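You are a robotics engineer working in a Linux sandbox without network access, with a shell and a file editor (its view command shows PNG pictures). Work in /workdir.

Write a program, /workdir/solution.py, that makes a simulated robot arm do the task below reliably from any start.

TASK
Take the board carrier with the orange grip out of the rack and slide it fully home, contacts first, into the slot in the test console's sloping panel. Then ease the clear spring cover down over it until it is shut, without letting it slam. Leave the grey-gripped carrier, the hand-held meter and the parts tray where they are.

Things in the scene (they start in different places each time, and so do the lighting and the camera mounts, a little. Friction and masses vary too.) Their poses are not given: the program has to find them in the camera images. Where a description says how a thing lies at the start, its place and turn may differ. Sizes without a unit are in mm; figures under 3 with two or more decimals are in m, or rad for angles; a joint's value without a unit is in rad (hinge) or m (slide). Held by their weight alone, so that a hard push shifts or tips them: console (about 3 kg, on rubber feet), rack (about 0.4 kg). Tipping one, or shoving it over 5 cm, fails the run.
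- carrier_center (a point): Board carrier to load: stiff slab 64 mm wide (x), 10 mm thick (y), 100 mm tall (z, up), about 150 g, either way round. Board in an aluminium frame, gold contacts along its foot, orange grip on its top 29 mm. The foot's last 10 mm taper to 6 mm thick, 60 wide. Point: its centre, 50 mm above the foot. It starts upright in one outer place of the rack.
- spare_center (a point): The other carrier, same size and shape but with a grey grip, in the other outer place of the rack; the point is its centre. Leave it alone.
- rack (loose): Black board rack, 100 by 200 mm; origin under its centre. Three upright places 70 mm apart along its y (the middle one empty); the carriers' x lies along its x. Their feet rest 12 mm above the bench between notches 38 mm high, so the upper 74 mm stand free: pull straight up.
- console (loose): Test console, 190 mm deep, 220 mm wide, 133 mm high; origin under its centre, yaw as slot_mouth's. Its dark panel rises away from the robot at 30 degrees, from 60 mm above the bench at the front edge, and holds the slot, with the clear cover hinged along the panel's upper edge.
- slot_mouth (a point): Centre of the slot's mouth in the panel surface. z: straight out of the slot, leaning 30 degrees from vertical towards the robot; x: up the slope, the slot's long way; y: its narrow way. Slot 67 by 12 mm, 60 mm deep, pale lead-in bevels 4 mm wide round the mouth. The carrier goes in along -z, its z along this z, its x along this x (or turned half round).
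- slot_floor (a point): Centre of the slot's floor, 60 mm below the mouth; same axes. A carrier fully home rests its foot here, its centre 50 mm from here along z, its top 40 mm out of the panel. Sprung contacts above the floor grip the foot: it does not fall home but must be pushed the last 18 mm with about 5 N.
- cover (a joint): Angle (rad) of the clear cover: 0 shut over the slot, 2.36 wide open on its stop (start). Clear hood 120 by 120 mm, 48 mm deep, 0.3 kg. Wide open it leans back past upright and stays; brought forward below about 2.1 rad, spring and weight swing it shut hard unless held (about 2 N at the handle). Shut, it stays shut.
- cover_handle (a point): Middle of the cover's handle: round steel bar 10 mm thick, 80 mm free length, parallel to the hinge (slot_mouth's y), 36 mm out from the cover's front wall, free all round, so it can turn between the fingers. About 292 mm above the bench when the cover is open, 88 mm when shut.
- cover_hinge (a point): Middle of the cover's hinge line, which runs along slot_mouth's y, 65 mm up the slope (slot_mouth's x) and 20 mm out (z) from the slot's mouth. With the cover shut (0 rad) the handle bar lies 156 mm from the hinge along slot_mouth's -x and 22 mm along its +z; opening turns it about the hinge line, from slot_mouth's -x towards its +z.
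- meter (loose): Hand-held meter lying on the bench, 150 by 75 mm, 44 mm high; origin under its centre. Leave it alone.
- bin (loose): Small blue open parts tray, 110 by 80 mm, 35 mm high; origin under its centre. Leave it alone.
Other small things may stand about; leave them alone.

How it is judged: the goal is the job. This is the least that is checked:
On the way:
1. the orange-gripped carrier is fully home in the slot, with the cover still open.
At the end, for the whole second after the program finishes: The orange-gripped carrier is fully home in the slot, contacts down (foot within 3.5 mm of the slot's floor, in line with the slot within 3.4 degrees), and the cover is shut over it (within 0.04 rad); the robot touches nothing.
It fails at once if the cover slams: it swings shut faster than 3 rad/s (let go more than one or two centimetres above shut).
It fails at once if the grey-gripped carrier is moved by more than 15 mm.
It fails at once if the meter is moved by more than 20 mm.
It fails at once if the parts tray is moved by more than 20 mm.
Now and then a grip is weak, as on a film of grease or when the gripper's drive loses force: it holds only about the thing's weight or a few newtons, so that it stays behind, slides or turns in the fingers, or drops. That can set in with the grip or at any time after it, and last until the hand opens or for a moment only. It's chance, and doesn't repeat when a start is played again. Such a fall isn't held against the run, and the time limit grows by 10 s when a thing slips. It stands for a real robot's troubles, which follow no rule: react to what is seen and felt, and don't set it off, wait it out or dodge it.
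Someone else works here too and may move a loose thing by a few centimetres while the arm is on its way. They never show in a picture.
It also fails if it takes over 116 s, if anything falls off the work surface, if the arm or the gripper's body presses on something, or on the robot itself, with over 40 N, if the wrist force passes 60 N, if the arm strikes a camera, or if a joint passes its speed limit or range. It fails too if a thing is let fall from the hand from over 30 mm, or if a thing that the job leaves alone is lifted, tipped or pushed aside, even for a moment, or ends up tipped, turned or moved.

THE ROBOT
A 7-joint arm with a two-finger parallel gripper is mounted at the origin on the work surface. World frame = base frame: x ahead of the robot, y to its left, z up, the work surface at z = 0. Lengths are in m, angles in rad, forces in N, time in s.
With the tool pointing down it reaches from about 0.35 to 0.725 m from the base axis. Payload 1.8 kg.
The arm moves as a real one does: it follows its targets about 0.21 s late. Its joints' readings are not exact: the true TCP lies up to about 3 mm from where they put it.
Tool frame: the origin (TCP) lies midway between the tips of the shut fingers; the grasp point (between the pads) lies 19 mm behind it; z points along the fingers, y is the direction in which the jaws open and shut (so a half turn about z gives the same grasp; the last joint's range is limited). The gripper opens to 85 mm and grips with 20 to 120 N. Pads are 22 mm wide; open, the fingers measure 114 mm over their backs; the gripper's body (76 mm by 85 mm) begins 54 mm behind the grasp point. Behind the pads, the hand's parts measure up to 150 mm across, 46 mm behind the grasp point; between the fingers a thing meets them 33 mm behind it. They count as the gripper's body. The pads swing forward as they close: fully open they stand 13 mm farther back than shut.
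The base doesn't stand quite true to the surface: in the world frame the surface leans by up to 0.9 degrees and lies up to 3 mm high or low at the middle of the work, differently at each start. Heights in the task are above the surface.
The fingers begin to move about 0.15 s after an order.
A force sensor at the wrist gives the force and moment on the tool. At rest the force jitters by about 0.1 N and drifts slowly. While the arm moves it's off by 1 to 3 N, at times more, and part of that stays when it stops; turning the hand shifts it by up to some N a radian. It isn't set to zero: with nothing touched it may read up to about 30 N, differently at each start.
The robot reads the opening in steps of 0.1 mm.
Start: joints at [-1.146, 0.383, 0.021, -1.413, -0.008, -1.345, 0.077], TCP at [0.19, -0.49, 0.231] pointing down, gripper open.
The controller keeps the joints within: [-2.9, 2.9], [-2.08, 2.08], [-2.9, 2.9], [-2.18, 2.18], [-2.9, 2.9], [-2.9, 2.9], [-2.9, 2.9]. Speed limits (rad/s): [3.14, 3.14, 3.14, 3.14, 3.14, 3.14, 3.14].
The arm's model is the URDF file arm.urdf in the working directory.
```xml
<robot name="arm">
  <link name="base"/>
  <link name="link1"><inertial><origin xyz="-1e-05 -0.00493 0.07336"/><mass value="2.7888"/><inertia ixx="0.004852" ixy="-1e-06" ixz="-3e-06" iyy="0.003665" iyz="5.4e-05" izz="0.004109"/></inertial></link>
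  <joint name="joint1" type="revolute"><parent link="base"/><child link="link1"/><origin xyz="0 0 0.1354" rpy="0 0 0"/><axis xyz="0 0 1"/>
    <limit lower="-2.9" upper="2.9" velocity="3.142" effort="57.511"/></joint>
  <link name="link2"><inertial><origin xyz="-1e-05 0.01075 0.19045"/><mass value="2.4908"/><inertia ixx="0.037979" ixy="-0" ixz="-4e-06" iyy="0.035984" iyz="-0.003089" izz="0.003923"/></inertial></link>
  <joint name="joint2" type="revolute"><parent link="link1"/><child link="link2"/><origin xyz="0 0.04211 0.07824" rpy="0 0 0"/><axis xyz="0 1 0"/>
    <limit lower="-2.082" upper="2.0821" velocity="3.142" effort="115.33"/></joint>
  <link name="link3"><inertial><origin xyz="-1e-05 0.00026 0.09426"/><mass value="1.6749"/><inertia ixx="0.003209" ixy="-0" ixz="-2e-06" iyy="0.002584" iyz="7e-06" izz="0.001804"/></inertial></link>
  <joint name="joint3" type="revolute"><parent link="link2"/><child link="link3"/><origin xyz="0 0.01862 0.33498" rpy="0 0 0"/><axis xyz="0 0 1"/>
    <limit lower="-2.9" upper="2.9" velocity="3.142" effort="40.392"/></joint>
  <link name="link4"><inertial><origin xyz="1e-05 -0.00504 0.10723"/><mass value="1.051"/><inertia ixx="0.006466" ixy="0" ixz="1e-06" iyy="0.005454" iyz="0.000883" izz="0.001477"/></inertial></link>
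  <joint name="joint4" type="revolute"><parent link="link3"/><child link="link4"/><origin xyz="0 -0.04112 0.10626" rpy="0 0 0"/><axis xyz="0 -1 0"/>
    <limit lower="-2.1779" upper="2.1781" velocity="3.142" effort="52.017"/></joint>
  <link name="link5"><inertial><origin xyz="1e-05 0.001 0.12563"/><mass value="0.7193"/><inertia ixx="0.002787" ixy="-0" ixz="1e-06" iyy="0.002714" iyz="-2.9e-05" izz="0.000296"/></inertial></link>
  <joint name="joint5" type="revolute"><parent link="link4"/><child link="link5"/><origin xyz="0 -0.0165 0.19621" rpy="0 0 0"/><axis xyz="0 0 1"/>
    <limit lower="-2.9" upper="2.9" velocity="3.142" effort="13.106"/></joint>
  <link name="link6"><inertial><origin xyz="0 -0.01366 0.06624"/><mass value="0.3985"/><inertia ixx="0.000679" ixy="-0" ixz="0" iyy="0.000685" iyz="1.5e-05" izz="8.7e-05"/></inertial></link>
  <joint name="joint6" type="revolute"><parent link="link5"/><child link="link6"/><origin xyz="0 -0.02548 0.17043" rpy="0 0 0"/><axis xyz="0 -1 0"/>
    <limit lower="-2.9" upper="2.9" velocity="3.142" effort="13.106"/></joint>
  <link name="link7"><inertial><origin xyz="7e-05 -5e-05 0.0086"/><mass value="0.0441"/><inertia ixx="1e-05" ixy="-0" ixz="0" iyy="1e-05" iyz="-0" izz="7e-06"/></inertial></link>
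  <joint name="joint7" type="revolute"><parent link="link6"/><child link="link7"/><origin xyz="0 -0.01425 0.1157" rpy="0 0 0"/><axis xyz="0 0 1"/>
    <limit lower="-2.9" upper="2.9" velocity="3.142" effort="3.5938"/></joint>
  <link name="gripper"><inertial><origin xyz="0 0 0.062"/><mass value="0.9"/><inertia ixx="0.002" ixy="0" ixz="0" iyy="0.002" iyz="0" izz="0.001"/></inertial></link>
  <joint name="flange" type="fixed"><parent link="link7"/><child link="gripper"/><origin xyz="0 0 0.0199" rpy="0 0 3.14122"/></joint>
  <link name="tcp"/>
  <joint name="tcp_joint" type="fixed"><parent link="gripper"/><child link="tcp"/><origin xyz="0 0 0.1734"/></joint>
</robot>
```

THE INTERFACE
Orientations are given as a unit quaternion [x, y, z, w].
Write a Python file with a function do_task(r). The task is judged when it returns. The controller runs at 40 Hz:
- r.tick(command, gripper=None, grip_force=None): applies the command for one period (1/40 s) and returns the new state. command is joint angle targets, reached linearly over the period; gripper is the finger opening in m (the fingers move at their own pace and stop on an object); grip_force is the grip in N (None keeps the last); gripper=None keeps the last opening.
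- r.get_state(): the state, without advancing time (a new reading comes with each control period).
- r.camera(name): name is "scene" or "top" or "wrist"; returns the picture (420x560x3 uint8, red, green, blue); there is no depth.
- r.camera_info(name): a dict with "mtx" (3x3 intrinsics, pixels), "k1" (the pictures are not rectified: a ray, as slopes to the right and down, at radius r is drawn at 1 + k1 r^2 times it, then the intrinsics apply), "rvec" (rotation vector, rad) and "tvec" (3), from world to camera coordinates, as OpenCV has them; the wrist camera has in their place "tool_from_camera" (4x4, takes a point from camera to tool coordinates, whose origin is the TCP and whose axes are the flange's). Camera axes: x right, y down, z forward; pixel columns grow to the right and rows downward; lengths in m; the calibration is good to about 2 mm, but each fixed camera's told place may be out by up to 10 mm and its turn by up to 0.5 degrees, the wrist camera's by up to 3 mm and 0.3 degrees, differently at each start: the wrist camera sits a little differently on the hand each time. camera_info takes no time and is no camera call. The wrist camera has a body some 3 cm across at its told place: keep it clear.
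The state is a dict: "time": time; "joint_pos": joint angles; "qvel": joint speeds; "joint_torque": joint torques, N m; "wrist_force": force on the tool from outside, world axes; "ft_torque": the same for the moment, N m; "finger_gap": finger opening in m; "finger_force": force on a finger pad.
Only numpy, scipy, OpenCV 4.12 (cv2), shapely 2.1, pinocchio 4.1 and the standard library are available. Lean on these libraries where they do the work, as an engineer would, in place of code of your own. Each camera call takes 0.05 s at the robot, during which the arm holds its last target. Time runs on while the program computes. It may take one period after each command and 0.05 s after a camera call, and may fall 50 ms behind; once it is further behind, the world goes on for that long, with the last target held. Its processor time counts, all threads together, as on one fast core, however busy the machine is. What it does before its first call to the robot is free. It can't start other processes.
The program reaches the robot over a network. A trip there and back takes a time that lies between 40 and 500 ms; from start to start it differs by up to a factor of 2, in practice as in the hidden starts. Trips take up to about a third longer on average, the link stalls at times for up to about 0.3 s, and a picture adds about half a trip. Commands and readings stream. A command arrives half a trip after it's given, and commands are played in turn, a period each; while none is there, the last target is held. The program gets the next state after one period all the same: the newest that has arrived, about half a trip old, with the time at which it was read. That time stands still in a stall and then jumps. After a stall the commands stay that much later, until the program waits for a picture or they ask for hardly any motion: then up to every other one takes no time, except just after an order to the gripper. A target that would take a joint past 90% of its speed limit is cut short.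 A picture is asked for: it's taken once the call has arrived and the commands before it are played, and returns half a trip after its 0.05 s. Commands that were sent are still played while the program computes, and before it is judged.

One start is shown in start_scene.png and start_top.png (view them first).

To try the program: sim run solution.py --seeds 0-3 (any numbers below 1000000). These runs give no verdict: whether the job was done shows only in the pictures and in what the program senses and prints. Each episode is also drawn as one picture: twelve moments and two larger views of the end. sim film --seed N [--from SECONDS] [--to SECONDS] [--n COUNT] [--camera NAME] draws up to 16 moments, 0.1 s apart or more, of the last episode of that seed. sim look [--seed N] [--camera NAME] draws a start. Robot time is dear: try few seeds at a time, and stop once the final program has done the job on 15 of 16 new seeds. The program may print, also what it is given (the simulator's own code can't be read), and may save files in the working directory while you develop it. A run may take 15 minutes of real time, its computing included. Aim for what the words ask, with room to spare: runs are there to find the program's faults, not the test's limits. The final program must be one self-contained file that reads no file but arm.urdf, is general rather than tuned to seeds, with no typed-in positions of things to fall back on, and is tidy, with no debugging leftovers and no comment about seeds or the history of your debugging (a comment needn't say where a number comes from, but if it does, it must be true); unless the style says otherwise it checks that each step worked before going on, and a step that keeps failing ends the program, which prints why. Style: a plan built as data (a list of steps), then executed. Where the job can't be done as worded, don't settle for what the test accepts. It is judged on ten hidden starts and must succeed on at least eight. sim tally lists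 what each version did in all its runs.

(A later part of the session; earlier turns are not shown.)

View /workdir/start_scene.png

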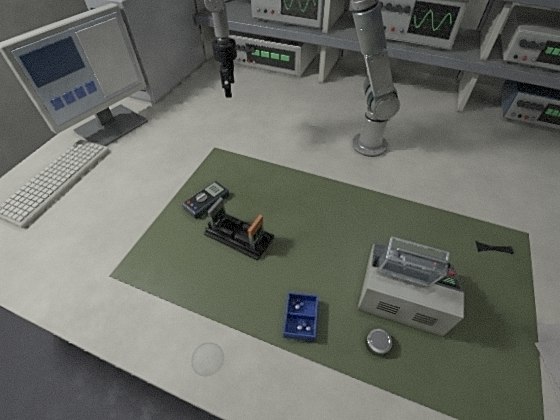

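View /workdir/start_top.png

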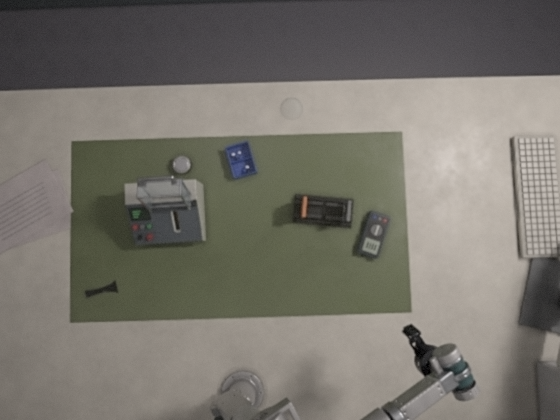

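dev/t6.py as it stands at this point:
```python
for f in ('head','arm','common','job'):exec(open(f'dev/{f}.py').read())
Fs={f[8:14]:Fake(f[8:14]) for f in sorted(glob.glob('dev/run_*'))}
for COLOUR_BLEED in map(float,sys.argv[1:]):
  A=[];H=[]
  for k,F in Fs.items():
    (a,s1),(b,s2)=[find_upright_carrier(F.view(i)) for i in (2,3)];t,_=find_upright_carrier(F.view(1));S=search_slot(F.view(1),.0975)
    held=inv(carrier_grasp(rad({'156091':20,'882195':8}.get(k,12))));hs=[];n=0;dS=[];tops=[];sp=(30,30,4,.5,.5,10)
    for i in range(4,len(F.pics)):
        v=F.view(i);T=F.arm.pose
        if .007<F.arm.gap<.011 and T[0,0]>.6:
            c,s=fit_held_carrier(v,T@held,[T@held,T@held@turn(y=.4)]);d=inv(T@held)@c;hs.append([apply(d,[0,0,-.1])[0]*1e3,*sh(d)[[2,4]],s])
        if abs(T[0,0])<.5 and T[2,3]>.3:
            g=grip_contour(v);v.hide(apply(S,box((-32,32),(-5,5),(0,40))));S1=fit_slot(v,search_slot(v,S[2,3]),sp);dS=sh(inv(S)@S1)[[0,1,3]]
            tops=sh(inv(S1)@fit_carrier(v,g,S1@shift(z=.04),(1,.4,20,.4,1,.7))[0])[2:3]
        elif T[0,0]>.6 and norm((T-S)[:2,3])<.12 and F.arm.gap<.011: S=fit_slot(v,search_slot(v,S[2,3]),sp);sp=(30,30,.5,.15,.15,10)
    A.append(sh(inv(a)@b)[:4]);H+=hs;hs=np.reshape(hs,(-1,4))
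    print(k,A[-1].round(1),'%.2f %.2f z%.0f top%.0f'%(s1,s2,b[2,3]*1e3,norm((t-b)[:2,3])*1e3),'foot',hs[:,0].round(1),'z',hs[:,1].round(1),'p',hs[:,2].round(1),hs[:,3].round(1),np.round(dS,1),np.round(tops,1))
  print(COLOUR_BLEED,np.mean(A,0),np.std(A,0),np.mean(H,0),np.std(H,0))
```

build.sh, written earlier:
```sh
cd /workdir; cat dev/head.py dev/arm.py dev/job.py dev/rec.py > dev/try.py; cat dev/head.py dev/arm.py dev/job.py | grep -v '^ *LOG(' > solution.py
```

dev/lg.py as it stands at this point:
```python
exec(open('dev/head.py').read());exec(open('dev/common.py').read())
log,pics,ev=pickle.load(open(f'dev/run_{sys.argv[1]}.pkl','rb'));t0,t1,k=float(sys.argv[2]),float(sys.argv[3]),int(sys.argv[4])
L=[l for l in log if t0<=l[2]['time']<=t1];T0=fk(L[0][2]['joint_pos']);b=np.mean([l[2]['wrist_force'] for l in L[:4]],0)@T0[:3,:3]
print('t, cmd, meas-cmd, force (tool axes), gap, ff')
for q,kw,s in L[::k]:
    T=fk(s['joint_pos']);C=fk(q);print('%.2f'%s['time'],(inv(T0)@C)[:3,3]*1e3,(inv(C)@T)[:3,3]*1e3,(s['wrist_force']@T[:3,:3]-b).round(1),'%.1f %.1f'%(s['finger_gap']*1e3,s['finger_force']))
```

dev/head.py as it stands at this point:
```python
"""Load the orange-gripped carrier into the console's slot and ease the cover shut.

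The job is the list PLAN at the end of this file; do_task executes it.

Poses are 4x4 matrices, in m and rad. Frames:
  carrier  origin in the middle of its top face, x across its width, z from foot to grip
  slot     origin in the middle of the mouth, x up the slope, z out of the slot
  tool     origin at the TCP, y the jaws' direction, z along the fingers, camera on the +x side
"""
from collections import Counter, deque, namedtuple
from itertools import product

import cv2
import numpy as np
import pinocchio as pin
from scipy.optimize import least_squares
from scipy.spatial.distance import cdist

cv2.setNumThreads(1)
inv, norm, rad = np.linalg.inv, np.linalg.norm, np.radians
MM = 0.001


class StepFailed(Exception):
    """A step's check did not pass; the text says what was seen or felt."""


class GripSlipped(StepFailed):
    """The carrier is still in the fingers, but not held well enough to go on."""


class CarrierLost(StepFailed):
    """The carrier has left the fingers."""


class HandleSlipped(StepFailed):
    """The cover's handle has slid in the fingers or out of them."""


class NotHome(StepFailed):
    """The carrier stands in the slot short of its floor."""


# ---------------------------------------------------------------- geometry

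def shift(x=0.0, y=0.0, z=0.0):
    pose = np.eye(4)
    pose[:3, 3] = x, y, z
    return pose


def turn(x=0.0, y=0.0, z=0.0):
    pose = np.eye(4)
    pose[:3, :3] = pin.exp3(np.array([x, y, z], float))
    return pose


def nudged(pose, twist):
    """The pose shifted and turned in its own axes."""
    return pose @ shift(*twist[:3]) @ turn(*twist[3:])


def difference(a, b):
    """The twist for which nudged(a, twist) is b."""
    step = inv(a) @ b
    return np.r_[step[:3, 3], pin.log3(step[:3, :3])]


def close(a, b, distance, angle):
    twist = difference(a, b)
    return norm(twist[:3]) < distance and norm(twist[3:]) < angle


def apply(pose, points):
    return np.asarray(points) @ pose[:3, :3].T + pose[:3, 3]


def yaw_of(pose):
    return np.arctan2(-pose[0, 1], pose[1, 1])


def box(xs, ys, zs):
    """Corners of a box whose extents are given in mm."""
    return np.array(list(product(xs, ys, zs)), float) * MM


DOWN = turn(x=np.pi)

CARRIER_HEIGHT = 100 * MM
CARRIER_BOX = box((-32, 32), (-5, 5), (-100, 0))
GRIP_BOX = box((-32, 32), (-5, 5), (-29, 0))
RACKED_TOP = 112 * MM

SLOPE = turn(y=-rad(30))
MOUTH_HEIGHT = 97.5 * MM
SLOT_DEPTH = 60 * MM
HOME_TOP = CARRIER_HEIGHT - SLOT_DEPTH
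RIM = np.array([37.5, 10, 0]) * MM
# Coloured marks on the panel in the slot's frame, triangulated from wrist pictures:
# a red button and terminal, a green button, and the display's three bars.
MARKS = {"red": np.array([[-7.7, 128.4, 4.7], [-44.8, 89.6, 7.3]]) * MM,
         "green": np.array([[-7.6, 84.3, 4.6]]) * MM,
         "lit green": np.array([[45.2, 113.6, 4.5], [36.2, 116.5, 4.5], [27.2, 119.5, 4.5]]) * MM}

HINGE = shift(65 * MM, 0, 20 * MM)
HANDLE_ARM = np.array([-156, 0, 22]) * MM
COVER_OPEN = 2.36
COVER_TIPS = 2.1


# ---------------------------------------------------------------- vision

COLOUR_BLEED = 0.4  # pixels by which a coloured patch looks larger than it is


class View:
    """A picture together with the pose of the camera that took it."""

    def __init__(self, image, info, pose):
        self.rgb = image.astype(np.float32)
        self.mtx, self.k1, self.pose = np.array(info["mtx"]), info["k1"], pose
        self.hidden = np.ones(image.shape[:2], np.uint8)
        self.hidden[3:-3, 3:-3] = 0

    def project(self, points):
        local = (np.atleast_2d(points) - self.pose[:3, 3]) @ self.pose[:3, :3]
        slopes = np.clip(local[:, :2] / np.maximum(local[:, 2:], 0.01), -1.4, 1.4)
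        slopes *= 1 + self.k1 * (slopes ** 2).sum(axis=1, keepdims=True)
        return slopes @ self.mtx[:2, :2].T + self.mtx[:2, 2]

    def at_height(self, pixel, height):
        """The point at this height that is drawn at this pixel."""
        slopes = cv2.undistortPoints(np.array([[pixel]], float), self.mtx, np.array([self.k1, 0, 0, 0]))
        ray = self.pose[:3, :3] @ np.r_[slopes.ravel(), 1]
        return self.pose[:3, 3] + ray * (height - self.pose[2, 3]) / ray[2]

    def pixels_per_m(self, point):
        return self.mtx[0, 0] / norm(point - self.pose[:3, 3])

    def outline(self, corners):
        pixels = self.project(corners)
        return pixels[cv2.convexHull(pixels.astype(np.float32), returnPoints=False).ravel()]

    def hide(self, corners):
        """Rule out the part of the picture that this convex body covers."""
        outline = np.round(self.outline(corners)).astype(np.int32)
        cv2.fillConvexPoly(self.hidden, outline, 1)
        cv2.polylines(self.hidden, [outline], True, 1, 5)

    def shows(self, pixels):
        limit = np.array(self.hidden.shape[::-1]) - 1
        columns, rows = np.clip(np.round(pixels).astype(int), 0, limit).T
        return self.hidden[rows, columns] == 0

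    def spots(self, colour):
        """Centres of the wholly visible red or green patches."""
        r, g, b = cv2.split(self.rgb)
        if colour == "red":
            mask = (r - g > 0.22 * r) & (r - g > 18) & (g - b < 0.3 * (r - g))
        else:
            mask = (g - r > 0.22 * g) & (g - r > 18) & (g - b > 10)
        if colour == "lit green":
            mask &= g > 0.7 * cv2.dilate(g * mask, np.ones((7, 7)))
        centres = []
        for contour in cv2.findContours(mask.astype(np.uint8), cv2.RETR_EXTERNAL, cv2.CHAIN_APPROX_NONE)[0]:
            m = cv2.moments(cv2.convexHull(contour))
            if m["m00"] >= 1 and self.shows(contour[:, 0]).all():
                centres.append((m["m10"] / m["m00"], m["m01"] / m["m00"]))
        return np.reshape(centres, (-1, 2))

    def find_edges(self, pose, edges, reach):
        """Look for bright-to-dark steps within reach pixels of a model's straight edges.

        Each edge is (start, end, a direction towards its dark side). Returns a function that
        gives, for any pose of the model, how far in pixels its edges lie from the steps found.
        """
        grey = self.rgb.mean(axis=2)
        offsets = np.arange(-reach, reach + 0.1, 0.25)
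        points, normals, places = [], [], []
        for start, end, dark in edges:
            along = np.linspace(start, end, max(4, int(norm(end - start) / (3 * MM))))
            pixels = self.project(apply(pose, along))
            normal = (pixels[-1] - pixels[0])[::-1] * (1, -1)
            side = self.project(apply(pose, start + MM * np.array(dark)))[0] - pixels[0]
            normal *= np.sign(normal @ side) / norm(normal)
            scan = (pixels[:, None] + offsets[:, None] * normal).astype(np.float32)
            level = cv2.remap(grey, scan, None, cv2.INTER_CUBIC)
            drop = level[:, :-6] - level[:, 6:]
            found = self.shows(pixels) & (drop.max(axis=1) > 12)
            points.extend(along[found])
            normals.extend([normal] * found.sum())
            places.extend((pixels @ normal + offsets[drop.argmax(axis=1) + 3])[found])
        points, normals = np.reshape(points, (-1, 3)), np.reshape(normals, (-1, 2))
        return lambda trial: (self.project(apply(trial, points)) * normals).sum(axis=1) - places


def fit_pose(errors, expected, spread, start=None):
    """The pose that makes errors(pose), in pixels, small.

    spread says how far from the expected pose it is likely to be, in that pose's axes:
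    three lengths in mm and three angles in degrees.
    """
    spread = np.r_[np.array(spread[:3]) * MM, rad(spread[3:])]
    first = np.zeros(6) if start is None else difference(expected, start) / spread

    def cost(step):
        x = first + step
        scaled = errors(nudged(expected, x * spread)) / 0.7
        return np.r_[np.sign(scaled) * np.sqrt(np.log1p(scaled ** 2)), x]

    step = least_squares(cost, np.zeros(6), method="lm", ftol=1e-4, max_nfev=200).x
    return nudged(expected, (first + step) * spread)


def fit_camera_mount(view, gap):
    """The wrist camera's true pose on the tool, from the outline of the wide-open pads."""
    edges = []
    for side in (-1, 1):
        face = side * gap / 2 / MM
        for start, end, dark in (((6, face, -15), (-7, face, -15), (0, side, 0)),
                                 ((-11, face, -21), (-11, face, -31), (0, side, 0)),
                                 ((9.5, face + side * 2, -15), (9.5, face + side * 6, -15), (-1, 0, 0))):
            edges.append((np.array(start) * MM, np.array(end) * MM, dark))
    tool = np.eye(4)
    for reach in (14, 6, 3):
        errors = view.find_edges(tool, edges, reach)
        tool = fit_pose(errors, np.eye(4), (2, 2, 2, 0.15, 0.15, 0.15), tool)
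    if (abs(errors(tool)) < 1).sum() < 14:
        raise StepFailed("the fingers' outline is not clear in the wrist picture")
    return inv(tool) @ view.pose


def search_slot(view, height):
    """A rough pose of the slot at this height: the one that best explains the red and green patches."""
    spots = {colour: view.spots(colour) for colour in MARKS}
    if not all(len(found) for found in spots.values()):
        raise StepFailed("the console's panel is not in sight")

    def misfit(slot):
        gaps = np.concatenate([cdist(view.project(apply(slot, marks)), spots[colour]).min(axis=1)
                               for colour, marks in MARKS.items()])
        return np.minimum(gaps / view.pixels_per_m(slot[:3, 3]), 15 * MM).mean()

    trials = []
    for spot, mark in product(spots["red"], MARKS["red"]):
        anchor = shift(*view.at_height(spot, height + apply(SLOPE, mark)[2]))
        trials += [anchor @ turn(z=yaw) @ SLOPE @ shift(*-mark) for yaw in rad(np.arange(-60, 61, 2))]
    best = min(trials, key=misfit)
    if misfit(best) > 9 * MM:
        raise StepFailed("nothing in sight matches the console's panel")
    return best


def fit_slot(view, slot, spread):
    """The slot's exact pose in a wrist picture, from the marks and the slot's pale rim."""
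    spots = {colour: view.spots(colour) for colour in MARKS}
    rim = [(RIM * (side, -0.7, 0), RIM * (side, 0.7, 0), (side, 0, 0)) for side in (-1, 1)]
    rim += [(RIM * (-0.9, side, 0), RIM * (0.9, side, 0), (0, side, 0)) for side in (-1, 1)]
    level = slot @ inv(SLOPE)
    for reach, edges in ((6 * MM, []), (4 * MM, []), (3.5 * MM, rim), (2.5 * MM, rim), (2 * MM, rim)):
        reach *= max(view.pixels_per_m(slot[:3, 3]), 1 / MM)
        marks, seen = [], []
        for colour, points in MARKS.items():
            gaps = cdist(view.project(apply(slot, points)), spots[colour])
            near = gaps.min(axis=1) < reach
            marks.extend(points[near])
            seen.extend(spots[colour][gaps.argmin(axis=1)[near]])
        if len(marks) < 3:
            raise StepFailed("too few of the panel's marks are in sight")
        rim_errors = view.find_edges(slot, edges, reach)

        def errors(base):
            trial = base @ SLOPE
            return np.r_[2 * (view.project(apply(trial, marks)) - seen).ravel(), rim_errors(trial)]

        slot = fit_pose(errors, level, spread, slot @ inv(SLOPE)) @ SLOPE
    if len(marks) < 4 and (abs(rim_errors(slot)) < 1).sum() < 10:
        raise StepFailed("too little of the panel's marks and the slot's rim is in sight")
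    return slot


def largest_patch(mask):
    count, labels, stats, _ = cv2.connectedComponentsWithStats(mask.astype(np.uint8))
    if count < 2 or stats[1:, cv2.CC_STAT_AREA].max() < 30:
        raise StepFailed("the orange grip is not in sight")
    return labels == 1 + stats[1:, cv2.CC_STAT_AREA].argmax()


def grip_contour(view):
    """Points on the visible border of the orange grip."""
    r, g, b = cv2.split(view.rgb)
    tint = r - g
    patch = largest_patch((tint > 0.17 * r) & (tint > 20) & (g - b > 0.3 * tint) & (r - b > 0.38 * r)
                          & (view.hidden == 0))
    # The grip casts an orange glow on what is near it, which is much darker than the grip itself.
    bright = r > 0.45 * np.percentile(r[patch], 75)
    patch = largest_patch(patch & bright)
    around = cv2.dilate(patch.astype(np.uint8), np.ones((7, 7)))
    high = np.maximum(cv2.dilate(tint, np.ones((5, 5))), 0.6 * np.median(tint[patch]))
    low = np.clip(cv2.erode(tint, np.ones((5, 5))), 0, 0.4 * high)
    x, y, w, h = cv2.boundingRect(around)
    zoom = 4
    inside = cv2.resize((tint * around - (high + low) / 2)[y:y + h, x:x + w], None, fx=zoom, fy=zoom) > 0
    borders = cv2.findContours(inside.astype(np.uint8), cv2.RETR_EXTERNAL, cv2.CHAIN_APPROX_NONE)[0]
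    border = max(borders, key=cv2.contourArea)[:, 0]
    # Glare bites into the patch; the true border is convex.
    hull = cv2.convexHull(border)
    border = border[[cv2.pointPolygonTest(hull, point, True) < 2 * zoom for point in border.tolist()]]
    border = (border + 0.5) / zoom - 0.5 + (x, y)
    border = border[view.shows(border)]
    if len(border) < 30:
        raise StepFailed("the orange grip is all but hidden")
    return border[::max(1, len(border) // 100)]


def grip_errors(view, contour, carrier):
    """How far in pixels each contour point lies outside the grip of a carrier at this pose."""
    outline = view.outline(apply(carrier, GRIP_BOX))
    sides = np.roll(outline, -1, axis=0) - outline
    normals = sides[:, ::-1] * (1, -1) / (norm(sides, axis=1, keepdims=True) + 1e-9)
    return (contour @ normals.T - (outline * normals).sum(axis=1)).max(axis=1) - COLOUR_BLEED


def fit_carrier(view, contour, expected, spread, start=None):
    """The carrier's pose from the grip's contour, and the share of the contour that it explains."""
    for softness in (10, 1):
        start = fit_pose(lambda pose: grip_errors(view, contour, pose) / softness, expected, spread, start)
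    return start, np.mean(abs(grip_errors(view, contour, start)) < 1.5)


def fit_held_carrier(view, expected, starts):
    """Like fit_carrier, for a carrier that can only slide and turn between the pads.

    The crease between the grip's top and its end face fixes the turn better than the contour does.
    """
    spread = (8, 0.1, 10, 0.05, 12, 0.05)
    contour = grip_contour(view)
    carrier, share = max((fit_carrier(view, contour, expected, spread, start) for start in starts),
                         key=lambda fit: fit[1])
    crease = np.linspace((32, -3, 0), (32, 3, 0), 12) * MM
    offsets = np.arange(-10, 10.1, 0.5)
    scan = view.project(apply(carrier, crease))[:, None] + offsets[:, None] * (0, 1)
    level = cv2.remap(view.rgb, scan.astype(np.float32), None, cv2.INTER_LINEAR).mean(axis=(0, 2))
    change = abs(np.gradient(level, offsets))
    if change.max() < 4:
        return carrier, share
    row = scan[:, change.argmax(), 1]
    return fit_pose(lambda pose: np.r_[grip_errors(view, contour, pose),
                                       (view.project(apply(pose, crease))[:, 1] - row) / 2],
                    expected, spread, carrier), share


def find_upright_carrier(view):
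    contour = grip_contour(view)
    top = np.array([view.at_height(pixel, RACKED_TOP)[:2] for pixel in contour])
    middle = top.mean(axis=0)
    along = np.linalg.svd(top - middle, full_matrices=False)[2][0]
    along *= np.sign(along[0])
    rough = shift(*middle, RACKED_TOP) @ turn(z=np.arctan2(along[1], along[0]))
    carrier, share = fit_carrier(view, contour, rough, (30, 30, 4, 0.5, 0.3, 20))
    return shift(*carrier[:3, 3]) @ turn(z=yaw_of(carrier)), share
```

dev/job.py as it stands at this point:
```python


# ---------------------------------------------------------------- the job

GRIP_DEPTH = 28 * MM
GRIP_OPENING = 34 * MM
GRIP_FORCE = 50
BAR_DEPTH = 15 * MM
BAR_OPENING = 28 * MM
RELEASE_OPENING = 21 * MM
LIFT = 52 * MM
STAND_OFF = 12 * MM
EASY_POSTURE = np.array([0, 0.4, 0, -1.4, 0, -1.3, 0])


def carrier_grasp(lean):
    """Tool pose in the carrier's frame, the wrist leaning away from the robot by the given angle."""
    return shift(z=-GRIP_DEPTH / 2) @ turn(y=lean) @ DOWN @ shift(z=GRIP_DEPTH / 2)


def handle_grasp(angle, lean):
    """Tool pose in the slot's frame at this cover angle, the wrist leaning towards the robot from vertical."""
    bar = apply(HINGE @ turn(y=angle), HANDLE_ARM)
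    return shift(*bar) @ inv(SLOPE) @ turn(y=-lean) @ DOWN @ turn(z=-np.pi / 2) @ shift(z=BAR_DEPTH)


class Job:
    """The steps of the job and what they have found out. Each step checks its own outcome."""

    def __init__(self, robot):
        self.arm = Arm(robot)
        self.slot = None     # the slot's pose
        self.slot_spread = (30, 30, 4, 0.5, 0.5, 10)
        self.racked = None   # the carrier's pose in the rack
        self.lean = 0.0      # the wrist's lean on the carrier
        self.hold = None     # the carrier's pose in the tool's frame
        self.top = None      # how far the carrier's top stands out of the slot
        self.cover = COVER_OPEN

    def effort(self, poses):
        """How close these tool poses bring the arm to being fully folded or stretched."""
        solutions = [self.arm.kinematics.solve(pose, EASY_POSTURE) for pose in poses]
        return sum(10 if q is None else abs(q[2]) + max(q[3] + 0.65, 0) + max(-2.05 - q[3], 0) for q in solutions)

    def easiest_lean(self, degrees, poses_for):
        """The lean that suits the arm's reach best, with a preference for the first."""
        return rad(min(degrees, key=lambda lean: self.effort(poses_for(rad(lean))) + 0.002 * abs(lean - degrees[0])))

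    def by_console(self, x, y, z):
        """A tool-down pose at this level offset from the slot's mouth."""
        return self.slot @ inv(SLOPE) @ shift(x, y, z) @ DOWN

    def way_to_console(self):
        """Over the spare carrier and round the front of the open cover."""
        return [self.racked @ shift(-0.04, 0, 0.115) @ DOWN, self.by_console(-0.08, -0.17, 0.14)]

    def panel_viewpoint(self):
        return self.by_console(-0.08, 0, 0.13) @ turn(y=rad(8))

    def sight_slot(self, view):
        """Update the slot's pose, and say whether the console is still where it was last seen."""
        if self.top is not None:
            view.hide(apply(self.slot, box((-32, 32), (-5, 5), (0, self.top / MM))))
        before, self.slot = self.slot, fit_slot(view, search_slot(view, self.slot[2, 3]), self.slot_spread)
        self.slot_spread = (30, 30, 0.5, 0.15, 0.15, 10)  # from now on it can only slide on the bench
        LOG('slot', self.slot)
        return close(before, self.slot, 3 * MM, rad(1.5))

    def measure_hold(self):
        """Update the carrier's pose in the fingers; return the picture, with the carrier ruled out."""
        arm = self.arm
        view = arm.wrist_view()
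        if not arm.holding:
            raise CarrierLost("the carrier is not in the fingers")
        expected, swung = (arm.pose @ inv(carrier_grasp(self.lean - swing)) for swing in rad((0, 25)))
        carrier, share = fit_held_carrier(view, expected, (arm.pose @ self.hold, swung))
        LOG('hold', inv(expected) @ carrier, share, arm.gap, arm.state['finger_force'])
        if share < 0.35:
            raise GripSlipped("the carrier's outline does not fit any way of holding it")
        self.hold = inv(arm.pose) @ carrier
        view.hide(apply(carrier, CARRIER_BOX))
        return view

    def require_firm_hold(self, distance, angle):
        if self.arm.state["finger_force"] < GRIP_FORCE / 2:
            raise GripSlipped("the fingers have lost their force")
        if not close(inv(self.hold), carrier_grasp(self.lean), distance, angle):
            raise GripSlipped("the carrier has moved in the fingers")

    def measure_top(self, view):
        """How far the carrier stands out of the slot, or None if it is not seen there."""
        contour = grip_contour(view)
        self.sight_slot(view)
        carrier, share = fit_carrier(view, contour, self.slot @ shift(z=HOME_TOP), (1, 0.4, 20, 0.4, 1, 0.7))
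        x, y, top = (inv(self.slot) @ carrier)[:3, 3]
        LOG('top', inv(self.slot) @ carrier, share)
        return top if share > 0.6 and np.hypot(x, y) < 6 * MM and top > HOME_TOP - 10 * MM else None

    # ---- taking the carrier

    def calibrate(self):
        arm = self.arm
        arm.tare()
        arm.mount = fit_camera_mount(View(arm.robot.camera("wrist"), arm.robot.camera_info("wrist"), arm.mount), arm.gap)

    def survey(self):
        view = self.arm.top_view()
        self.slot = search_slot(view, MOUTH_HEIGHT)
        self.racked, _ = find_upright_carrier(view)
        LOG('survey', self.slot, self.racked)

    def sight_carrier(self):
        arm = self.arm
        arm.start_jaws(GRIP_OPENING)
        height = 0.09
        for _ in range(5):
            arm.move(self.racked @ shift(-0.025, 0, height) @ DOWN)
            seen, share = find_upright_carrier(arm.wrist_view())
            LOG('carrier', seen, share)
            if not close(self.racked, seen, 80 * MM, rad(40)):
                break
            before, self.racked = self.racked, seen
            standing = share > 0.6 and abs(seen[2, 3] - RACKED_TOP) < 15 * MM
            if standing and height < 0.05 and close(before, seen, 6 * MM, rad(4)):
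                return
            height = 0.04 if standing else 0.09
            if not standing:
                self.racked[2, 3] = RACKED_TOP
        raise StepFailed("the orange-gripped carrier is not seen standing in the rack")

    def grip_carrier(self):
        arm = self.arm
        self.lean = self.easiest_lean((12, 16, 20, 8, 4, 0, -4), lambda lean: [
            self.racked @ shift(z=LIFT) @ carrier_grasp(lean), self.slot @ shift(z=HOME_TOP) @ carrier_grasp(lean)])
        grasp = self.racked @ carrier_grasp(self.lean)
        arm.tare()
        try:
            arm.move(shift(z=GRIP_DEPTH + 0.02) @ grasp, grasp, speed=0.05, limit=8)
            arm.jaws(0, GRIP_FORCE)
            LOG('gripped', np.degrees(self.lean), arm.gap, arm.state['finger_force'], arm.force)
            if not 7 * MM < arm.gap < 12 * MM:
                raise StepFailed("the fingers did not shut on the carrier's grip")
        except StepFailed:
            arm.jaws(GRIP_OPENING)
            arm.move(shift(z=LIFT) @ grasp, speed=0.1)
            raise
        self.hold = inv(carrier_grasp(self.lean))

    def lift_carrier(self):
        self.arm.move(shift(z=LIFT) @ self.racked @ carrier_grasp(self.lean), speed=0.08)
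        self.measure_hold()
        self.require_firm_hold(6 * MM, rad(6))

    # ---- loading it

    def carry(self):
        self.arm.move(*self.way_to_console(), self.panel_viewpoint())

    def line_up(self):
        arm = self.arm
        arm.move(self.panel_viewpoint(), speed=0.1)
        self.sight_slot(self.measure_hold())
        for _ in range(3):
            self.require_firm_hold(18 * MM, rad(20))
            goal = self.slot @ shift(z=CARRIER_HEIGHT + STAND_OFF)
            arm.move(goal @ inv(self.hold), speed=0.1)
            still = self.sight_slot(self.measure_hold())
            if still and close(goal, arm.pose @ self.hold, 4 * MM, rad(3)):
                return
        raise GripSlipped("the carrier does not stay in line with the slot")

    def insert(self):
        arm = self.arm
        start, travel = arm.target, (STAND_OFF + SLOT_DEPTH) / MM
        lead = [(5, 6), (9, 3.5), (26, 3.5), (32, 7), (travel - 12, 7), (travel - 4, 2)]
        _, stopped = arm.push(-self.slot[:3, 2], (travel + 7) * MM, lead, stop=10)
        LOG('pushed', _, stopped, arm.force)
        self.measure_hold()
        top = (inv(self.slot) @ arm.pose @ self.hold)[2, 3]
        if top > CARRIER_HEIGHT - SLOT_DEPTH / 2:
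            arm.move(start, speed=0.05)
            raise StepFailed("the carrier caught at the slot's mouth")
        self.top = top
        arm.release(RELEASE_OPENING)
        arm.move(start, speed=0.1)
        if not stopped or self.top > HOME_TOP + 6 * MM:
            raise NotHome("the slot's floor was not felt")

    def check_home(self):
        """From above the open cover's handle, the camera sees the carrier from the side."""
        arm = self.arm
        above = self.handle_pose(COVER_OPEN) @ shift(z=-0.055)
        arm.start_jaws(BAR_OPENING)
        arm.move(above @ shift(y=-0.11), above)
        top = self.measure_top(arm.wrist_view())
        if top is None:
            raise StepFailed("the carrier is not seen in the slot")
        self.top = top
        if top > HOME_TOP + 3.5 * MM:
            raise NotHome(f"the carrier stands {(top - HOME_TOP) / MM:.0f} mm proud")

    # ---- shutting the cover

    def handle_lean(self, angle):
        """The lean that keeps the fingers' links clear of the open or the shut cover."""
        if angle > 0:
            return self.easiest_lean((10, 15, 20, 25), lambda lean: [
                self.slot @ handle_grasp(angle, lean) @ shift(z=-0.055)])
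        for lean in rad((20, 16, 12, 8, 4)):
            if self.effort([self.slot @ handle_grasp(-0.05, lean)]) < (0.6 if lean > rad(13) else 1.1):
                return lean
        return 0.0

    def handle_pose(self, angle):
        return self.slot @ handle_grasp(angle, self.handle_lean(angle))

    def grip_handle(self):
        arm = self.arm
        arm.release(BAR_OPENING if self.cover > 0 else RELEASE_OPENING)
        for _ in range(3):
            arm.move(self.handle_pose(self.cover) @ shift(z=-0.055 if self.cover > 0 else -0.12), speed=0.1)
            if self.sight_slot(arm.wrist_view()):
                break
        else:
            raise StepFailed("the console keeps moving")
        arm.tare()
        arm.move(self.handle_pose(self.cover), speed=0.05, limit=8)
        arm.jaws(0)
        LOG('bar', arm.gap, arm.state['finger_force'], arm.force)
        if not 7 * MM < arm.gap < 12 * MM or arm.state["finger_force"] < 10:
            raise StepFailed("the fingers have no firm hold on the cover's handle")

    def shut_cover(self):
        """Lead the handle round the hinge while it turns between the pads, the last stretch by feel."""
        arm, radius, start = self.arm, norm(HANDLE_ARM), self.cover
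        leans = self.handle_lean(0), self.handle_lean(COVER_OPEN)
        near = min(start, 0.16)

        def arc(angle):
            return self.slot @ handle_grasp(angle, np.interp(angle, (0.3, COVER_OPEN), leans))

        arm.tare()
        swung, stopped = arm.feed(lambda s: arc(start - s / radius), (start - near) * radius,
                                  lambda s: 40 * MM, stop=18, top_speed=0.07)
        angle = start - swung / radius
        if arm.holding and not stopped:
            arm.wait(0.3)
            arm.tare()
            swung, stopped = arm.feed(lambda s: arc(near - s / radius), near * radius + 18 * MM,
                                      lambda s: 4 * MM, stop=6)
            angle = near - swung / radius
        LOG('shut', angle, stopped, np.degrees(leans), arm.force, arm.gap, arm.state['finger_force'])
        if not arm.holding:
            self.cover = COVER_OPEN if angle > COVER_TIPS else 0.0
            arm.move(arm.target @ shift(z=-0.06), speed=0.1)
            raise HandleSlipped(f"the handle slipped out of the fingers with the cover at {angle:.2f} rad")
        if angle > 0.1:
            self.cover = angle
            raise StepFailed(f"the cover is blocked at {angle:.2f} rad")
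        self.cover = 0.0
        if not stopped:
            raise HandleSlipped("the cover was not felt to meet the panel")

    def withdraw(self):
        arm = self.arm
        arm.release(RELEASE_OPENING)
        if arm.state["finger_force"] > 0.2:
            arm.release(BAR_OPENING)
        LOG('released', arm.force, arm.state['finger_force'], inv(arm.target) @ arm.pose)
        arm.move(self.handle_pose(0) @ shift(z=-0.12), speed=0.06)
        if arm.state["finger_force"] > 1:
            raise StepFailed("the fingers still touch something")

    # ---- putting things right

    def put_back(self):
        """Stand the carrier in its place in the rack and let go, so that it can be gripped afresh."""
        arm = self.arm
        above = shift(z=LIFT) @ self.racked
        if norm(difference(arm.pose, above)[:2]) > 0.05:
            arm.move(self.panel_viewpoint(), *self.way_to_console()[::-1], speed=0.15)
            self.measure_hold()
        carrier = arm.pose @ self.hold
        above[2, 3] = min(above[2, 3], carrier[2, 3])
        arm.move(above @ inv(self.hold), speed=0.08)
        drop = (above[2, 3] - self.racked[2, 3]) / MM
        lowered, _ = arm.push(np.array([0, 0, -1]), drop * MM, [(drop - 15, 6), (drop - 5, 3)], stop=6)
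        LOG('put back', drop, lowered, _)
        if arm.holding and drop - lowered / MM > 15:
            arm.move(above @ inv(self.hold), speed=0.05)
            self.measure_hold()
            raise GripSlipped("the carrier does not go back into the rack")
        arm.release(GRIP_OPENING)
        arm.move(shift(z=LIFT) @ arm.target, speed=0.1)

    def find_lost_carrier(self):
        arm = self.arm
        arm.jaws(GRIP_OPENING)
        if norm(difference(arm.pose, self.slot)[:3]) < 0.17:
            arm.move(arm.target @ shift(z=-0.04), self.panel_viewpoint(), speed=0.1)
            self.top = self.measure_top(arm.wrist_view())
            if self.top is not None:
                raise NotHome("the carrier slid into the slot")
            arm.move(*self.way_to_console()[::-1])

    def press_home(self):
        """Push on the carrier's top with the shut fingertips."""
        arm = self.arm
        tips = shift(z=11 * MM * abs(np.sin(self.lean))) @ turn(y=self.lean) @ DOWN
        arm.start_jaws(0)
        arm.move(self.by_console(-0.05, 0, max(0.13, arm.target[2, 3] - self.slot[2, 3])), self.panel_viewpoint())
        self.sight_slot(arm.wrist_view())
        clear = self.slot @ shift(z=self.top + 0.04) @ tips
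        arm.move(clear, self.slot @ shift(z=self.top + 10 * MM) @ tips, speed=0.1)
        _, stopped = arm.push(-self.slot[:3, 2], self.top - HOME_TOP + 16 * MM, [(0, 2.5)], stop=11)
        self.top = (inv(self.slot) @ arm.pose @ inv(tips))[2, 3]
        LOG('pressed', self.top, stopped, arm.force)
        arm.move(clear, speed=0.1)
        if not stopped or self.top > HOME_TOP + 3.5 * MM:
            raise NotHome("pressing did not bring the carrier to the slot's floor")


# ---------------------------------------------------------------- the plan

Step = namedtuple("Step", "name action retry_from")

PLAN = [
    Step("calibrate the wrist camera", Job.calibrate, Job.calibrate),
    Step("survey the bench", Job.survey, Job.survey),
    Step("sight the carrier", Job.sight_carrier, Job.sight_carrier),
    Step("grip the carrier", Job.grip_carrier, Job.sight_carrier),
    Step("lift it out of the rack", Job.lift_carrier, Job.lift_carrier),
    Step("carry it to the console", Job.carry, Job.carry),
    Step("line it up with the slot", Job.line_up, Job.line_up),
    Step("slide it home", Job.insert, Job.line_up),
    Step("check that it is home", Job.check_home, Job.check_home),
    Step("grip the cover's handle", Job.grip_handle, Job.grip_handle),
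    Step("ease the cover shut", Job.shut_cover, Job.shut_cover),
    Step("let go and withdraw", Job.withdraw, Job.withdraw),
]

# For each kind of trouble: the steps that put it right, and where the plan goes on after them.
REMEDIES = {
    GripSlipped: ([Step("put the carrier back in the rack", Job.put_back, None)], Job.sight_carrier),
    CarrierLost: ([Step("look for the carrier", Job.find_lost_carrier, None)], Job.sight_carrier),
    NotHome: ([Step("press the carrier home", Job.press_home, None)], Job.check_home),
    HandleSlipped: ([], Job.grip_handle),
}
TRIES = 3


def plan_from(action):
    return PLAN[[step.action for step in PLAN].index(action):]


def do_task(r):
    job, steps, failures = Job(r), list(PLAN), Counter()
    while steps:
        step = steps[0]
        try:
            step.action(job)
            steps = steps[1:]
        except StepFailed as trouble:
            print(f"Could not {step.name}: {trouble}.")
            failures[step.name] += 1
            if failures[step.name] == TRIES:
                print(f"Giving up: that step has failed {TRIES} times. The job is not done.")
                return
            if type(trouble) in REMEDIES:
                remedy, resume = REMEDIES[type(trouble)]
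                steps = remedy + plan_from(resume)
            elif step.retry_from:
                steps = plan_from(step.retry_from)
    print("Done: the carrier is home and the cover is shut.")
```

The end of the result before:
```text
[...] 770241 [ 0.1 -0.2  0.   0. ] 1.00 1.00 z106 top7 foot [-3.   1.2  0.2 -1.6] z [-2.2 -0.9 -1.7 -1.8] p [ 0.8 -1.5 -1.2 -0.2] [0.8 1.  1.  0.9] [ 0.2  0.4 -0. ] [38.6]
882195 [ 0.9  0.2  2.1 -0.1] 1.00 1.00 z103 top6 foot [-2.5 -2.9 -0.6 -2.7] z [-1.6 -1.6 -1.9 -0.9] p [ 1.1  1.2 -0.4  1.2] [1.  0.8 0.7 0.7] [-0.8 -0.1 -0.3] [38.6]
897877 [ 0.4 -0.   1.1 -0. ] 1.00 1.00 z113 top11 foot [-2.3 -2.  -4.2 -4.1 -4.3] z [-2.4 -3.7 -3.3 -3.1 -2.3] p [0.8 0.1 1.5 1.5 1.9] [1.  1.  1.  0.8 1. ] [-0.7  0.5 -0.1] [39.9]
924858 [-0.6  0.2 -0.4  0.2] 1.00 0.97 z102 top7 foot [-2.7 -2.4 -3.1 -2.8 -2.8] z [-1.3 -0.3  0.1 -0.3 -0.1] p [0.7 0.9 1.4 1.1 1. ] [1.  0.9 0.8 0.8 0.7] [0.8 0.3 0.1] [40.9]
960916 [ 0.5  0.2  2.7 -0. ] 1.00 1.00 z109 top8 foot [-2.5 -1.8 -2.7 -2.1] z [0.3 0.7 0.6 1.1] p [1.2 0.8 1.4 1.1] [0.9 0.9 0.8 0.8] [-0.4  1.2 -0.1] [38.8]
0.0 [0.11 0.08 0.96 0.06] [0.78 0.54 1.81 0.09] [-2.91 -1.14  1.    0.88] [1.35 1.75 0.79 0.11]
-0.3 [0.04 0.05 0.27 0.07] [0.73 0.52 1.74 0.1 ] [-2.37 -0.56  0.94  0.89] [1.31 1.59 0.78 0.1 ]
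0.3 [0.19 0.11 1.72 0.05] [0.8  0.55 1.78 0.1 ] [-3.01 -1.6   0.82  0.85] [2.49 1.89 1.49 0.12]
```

```bash
cd /workdir; python3 - <<'E'
exec(open('dev/sub.py').read())
sub('dev/head.py',("    row = scan[:, change.argmax(), 1]\n","    weight = change * (abs(offsets - offsets[change.argmax()]) < 3.1) * (change > 0.25 * change.max())\n    row = np.average(scan[..., 1], axis=1, weights=weight)\n"))
E
python3 dev/t6.py -0.3 -0.8 | grep -v foot;python3 dev/t6.py -0.55
```

```text
-0.3 [0.04 0.05 0.27 0.07] [0.73 0.52 1.74 0.1 ] [-2.28 -0.57  0.87  0.89] [1.26 1.59 0.73 0.1 ]
-0.8 [-0.1  -0.   -0.96  0.08] [0.69 0.51 1.6  0.1 ] [-1.37  0.61  0.83  0.91] [1.23 1.38 0.73 0.09]
130008 [-0.   0.1 -0.3  0.1] 1.00 1.00 z113 top11 foot [-3.  -3.  -2.9 -2.7 -2.8] z [-2.  -2.3 -1.6 -2.3 -1.1] p [1.2 1.1 1.3 0.9 1.3] [1. 1. 1. 1. 1.] [0.9 1.1 0. ] [39.6]
156091 [-0.8 -0.1 -2.3 -0. ] 1.00 0.99 z111 top4 foot [-0.9 -0.6  0.  -1.4] z [0.9 1.5 3.4 1.5] p [0.3 0.2 0.7 0.6] [0.8 0.8 1.  0.7] [ 1.  -0.   0.3] [40.2]
189492 [-0.4 -0.1 -1.3  0.1] 1.00 0.98 z110 top13 foot [-1.3 -2.2 -2.1 -1.8] z [ 0.2 -0.9 -0.4  0.5] p [0.7 0.8 0.8 0.9] [1.  1.  0.9 1. ] [0.6 1.2 0.1] [40.5]
342283 [ 0.6 -0.1  1.4  0. ] 1.00 1.00 z109 top16 foot [-2.  -2.2 -3.  -4.  -4. ] z [-0.  -0.9 -1.9 -1.2 -0.9] p [1.5 1.4 1.5 2.3 2.3] [1.  0.9 1.  0.8 1. ] [-0.4 -0.3 -0.4] [40.3]
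347412 [1.1 0.2 3.  0.2] 1.00 0.98 z113 top8 foot [ 1.  -0.9 -1.4 -1.2 -1.3] z [-0.9 -0.1 -0.2 -0.4  0.2] p [-1.2  0.1  0.3  0.2  0.4] [1.  0.9 0.9 0.9 0.7] [-0.2  1.1 -0.1] [41.5]
453780 [-0.2 -0.  -0.9  0.1] 0.98 1.00 z108 top2 foot [-2.1 -2.2 -2.2 -2.6] z [1.6 1.7 1.3 1.4] p [1.4 1.4 1.4 1.5] [1.  1.  0.8 0.8] [-0.2  1.6  0.1] [40.9]
504032 [-0.3 -1.1  2.  -0. ] 1.00 0.89 z112 top8 foot [] z [] p [] [] [] []
517560 [-1.9 -0.5 -4.1  0.1] 1.00 1.00 z111 top9 foot [-1.6 -1.9 -1.9 -1.4] z [0.9 2.4 2.4 2.9] p [0.9 1.5 1.5 1.3] [0.9 0.8 0.8 0.7] [0.7 0.9 0.3] [41.]
581328 [-0.   1.5 -0.1  0.3] 1.00 0.99 z112 top6 foot [ 0.2 -1.9 -2.3 -2.6] z [0.1 0.4 0.6 1.3] p [-0.9  0.6  0.9  1.3] [0.8 1.  0.9 0.8] [1.2 0.6 0.5] [41.3]
672110 [ 0.4  0.5 -0.1  0.1] 1.00 0.95 z113 top15 foot [-4.3 -4.5 -4.3 -4.3] z [-2.5 -2.9 -2.9 -2.6] p [1.7 1.6 1.5 1.6] [1. 1. 1. 1.] [ 0.4  1.3 -0. ] [41.]
707785 [ 0.9 -0.2 -1.2  0.1] 0.99 0.94 z112 top3 foot [-1.1 -1.6 -2.4 -2.5] z [1.4 1.6 1.1 2. ] p [0.6 0.9 1.2 1.6] [1.  0.9 0.9 0.6] [0.3 0.7 0.2] [40.2]
770241 [ 0.  -0.1 -1.3 -0. ] 1.00 1.00 z108 top9 foot [-1.8  1.6  0.9 -0.3] z [-1.1  1.  -0.  -0.7] p [ 0.5 -0.9 -1.  -0.5] [0.8 1.  1.  1. ] [ 0.2  0.4 -0. ] [40.3]
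882195 [ 0.7  0.1  0.8 -0.1] 1.00 1.00 z105 top6 foot [-1.1 -1.4  0.1 -0.8] z [ 0.3 -0.9 -1.  -0.3] p [ 0.8  0.5 -0.5  0.2] [0.9 0.9 0.8 0.7] [-0.8 -0.1 -0.3] [39.7]
897877 [ 0.1 -0.1 -0.3 -0. ] 1.00 1.00 z115 top11 foot [-1.5 -1.6 -2.8 -3.3 -3. ] z [-0.5 -2.2 -1.7 -1.9 -0.6] p [1.1 0.6 1.3 1.6 1.8] [1.  1.  1.  0.8 1. ] [-0.7  0.5 -0.1] [41.6]
924858 [-0.6  0.3 -1.6  0.2] 1.00 0.99 z105 top9 foot [-1.3 -1.3 -2.  -1.8 -1.8] z [-0.6  0.2  0.5  0.2  0.4] p [0.2 0.5 1.  0.8 0.7] [1.  0.9 0.8 0.8 0.8] [0.8 0.3 0.1] [42.]
960916 [ 0.5  0.1  1.2 -0. ] 1.00 1.00 z112 top8 foot [-1.3 -0.8 -1.5 -1.3] z [1.6 1.2 1.1 1.6] p [1.  0.5 0.9 0.9] [0.9 0.9 0.8 0.8] [-0.4  1.2 -0.1] [39.9]
-0.55 [-0.01  0.03 -0.31  0.08] [0.71 0.51 1.68 0.1 ] [-1.83 -0.    0.85  0.9 ] [1.24 1.47 0.73 0.09]
```

```bash
cd /workdir; python3 - <<'E'
exec(open('dev/sub.py').read())
sub('dev/head.py',("COLOUR_BLEED = 0.4  # pixels by which a coloured patch looks larger than it is","CONTOUR_INSET = 0.5  # pixels by which the grip's contour lies inside its sharp-edged model"),("- COLOUR_BLEED","+ CONTOUR_INSET"),
("np.linspace((32, -3, 0), (32, 3, 0), 12)","np.linspace((32, -3, -0.6), (32, 3, -0.6), 12)"))
sub('dev/job.py',("        self.cover = COVER_OPEN\n\n","        self.pressed = False  # whether a fingertip has felt that top at its home height\n        self.cover = COVER_OPEN\n\n"),
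("        if top > HOME_TOP + 3.5 * MM:","        if top > HOME_TOP + (6 if self.pressed else 3) * MM:"),
('''bring the carrier to the slot's floor")\n''','''bring the carrier to the slot's floor")\n        self.pressed = True\n'''))
E
python3 dev/t6.py 0 | tail -1
cat > dev/inject.py <<'E'

# fault injection: false readings only, to exercise the recovery paths
_c=Counter()
def _once(k,n=1):
    _c[k]+=1;return _c[k]==n
_rf=Job.require_firm_hold;_push=Arm.push;_ins=Job.insert;_sc=Job.shut_cover
def rf(s,d,a):
    if 'A' in MODE and d<.01 and _once('a'): raise GripSlipped('INJECTED at lift')
    if 'B' in MODE and d>.01 and _once('b',2): raise GripSlipped('INJECTED at console')
    _rf(s,d,a)
Job.require_firm_hold=rf
def push(s,d,l,lead,stop):
    if 'C' in MODE and l>.075 and _once('c'): s.move(shift(0,.016,0)@s.target,speed=.05)
    elif 'D' in MODE and l>.075 and _once('d'): l=.056
    elif 'B' in MODE and l>.075 and _c['b']==1: _c['b']=2; raise GripSlipped('INJECTED at console')
    return _push(s,d,l,lead,stop)
Arm.push=push
_feed=Arm.feed
def feed(s,path,length,lead,stop,top_speed=.04):
    a,b=_feed(s,path,length,lead,stop,top_speed)
    return a,b and not('E' in MODE and stop==6 and lead(0)==.004 and _once('e'))
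Arm.feed=feed
E
sh dev/build.sh; (cat dev/try.py dev/inject.py; echo "MODE='AB'")>dev/injA.py; (cat dev/try.py dev/inject.py; echo "MODE='CDE'")>dev/injB.py
sim run dev/injA.py --seeds 14; sim run dev/injB.py --seeds 15
```

```text
0.0 [-0.    0.04 -0.19  0.07] [0.71 0.51 1.7  0.1 ] [-1.03 -0.13  0.26  0.9 ] [1.26 1.48 0.72 0.1 ]
seed 14: ran (108.07 s, 0.62 s of it while the program computed)
  peaks (forces smoothed over 0.04 s; joint_speed as a share of its limit): {'wrist_N': 15.07, 'joint_speed': 0.47}
  printed:
    key 504032
    0.9 #1 survey [495.3 193.3  97.5  10.  -30.    0. ] [ 664.3 -202.1  116.1   27.1    0.     0. ]
    4.5 #2 carrier [ 662.7 -208.8  109.1   23.9    0.     0. ] 1.0
    6.2 #3 carrier [ 662.4 -210.4  110.7   23.7    0.     0. ] 0.8411
    9.3 #3 gripped 8.0 0.0091 53.2135 [-0.38  0.32  1.24]
    11.1 #4 hold [ 0.2 -0.   1.4 -0.   0.3 -0. ] 0.9533 0.0091 52.9749
    Could not lift it out of the rack: INJECTED at lift.
    18.6 #4 put back 52.0 0.0506 True
    24.2 #5 carrier [ 662.6 -210.5  110.8   23.6    0.     0. ] 1.0
    25.8 #6 carrier [ 662.9 -210.1  111.2   23.8    0.     0. ] 1.0
    28.9 #6 gripped 8.0 0.0091 53.1791 [ 0.67 -0.14  1.5 ]
    30.7 #7 hold [-0.2 -0.   0.9 -0.   0.4 -0. ] 0.9712 0.0091 52.9545
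    35.0 #8 hold [-1.  -0.1  0.3 -0.  -1.5 -0. ] 0.839 0.0091 52.9367
    35.1 #8 slot [496.1 184.   95.8   9.  -30.3  -0.6]
    37.1 #9 hold [-1.  -0.2  0.2 -0.  -1.1 -0. ] 0.6909 0.0091 52.9469
    37.2 #9 slot [496.  183.6  94.9   8.9 -30.   -0.2]
    Could not slide it home: INJECTED at console.
    42.2 #10 hold [-0.4 -0.1  0.5 -0.   0.2 -0. ] 0.9252 0.0091 52.9479
    50.5 #10 put back 52.0 0.0514 False
    56.1 #11 carrier [ 663.  -209.7  110.7   23.8    0.     0. ] 1.0
    57.8 #12 carrier [ 663.3 -209.5  111.4   24.     0.     0. ] 0.9901
    60.9 #12 gripped 8.0 0.0091 53.1223 [-0.3  -0.16  1.03]
    62.8 #13 hold [-0.  -0.   0.8 -0.   0.3 -0. ] 0.981 0.0091 52.9141
    67.0 #14 hold [-0.8 -0.1  0.2 -0.  -1.  -0. ] 0.886 0.0091 52.9194
    67.0 #14 slot [496.2 183.9  94.8   8.8 -30.   -0.1]
    69.0 #15 hold [-1.  -0.2  0.  -0.  -1.2 -0. ] 0.713 0.0091 52.9318
    69.1 #15 slot [496.  183.7  94.6   8.8 -30.   -0.1]
    78.4 #15 pushed 0.0727 True [-8.69 -2.63 11.32]
    78.8 #16 hold [-0.8 -0.1  0.5 -0.  -1.  -0. ] 0.8496 0.0091 55.2833
    85.5 #17 slot [496.2 184.8  94.6   9.  -30.   -0. ]
    85.5 #17 top [-1.3 -0.3 40.6  0.5 -0.5 -1.1] 0.9901
    86.4 #18 slot [496.1 184.9  94.6   9.  -30.   -0. ]
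    89.0 #18 bar 0.009 22.6452 [0.16 0.07 0.34]
    100.2 #18 shut -0.0373 True [20. 10.] [-4.4  -2.71  7.98] 0.009 23.2348
    103.5 #18 released [-1.34  3.24  0.04] 0.0 [ 4.5 -3.4  1.2  0.2  0.4  0.5]
    Done: the carrier is home and the cover is shut.
seed 14 drawn, picture: /workdir/pics/film_36_14.png
1 run
seed 15: ran (105.35 s, 0.72 s of it while the program computed)
  peaks (forces smoothed over 0.04 s; joint_speed as a share of its limit): {'wrist_N': 27.99, 'joint_speed': 0.5}
  printed:
    key 882195
    0.8 #1 survey [458.8 105.4  97.5 -10.  -30.   -0. ] [ 593.5 -362.5  116.1   -4.5    0.     0. ]
    4.0 #2 carrier [ 590.3 -368.1  103.6   -4.5    0.     0. ] 1.0
    5.8 #3 carrier [ 591.2 -368.2  105.4   -4.4    0.     0. ] 1.0
    8.9 #3 gripped 8.0 0.0091 53.0188 [-0.23  0.31  1.22]
    Could not lift it out of the rack: the carrier is not in the fingers.
    13.2 #5 carrier [ 590.  -368.7  104.6   -4.4    0.     0. ] 1.0
    14.8 #6 carrier [ 590.3 -368.7  105.    -4.4    0.     0. ] 1.0
    18.0 #6 gripped 8.0 0.0091 53.1269 [-0.26  0.25  1.18]
    Could not lift it out of the rack: the carrier is not in the fingers.
    22.3 #8 carrier [ 588.8 -368.7  105.1   -4.4    0.     0. ] 1.0
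    23.9 #9 carrier [ 589.1 -368.8  105.    -4.4    0.     0. ] 1.0
    27.3 #9 gripped 12.0 0.0092 53.0272 [-0.39  0.3   1.37]
    29.2 #10 hold [ 0.  -0.1  0.2 -0.   0.2  0. ] 0.9762 0.0092 52.827
    33.8 #11 hold [-0.1 -0.2  0.4 -0.   0.1 -0. ] 0.7885 0.0092 52.744
    33.9 #11 slot [453.6  98.4  99.  -12.  -30.   -0. ]
    35.8 #12 hold [-0.4 -0.2  0.4 -0.  -0.6 -0. ] 0.7232 0.0092 52.7497
    35.9 #12 slot [453.4  98.2  98.5 -12.2 -30.   -0.1]
    40.2 #12 pushed 0.0171 True [-13.59  -0.12  22.01]
    40.6 #13 hold [-0.6 -0.2  0.2 -0.  -0.6 -0. ] 0.7154 0.0092 56.9866
    Could not slide it home: the carrier caught at the slot's mouth.
    43.8 #14 hold [-0.3 -0.2  0.2 -0.   0.1 -0. ] 0.8321 0.0092 52.7422
    43.9 #14 slot [453.2  98.9  98.6 -12.2 -30.    0. ]
    45.9 #15 hold [-0.3 -0.2  0.5 -0.  -0.6 -0. ] 0.7685 0.0092 52.747
    46.0 #15 slot [453.5  98.3  98.4 -12.1 -30.   -0. ]
    52.3 #15 pushed 0.0546 False [-0.53 -0.2  -0.6 ]
    52.7 #16 hold [-0.3 -0.2  0.5 -0.  -0.7 -0. ] 0.7523 0.0092 52.7684
    Could not slide it home: the slot's floor was not felt.
    59.6 #17 slot [453.4  98.2  98.4 -12.1 -30.    0. ]
    68.6 #17 pressed 0.0361 True [-8.91 -0.04 16.32]
    73.5 #18 slot [454.3  97.8  98.6 -11.8 -30.   -0. ]
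    73.5 #18 top [-1.8 -0.  40.3  0.4 -0.8 -0.6] 0.8347
    74.7 #19 slot [454.6  97.8  98.6 -11.6 -30.   -0. ]
    77.3 #19 bar 0.0089 22.9523 [ 0.54 -0.01  1.1 ]
    88.2 #19 shut -0.0194 False [12. 10.] [-1.    1.63  8.98] 0.0089 22.9631
    Could not ease the cover shut: the cover was not felt to meet the panel.
    93.1 #20 slot [453.3  97.7  98.4 -11.9 -30.   -0. ]
    97.1 #20 bar 0.009 21.7872 [0.8  0.46 0.86]
    99.0 #20 shut -0.0341 True [12. 10.] [-2.21 -0.19  9.5 ] 0.009 22.6752
    100.8 #20 released [-4.18 -1.88 -0.99] 0.0 [ 0.4 -1.3  0.3 -0.2 -0.   0.1]
    Done: the carrier is home and the cover is shut.
seed 15 drawn, picture: /workdir/pics/film_37_15.png
1 run
```

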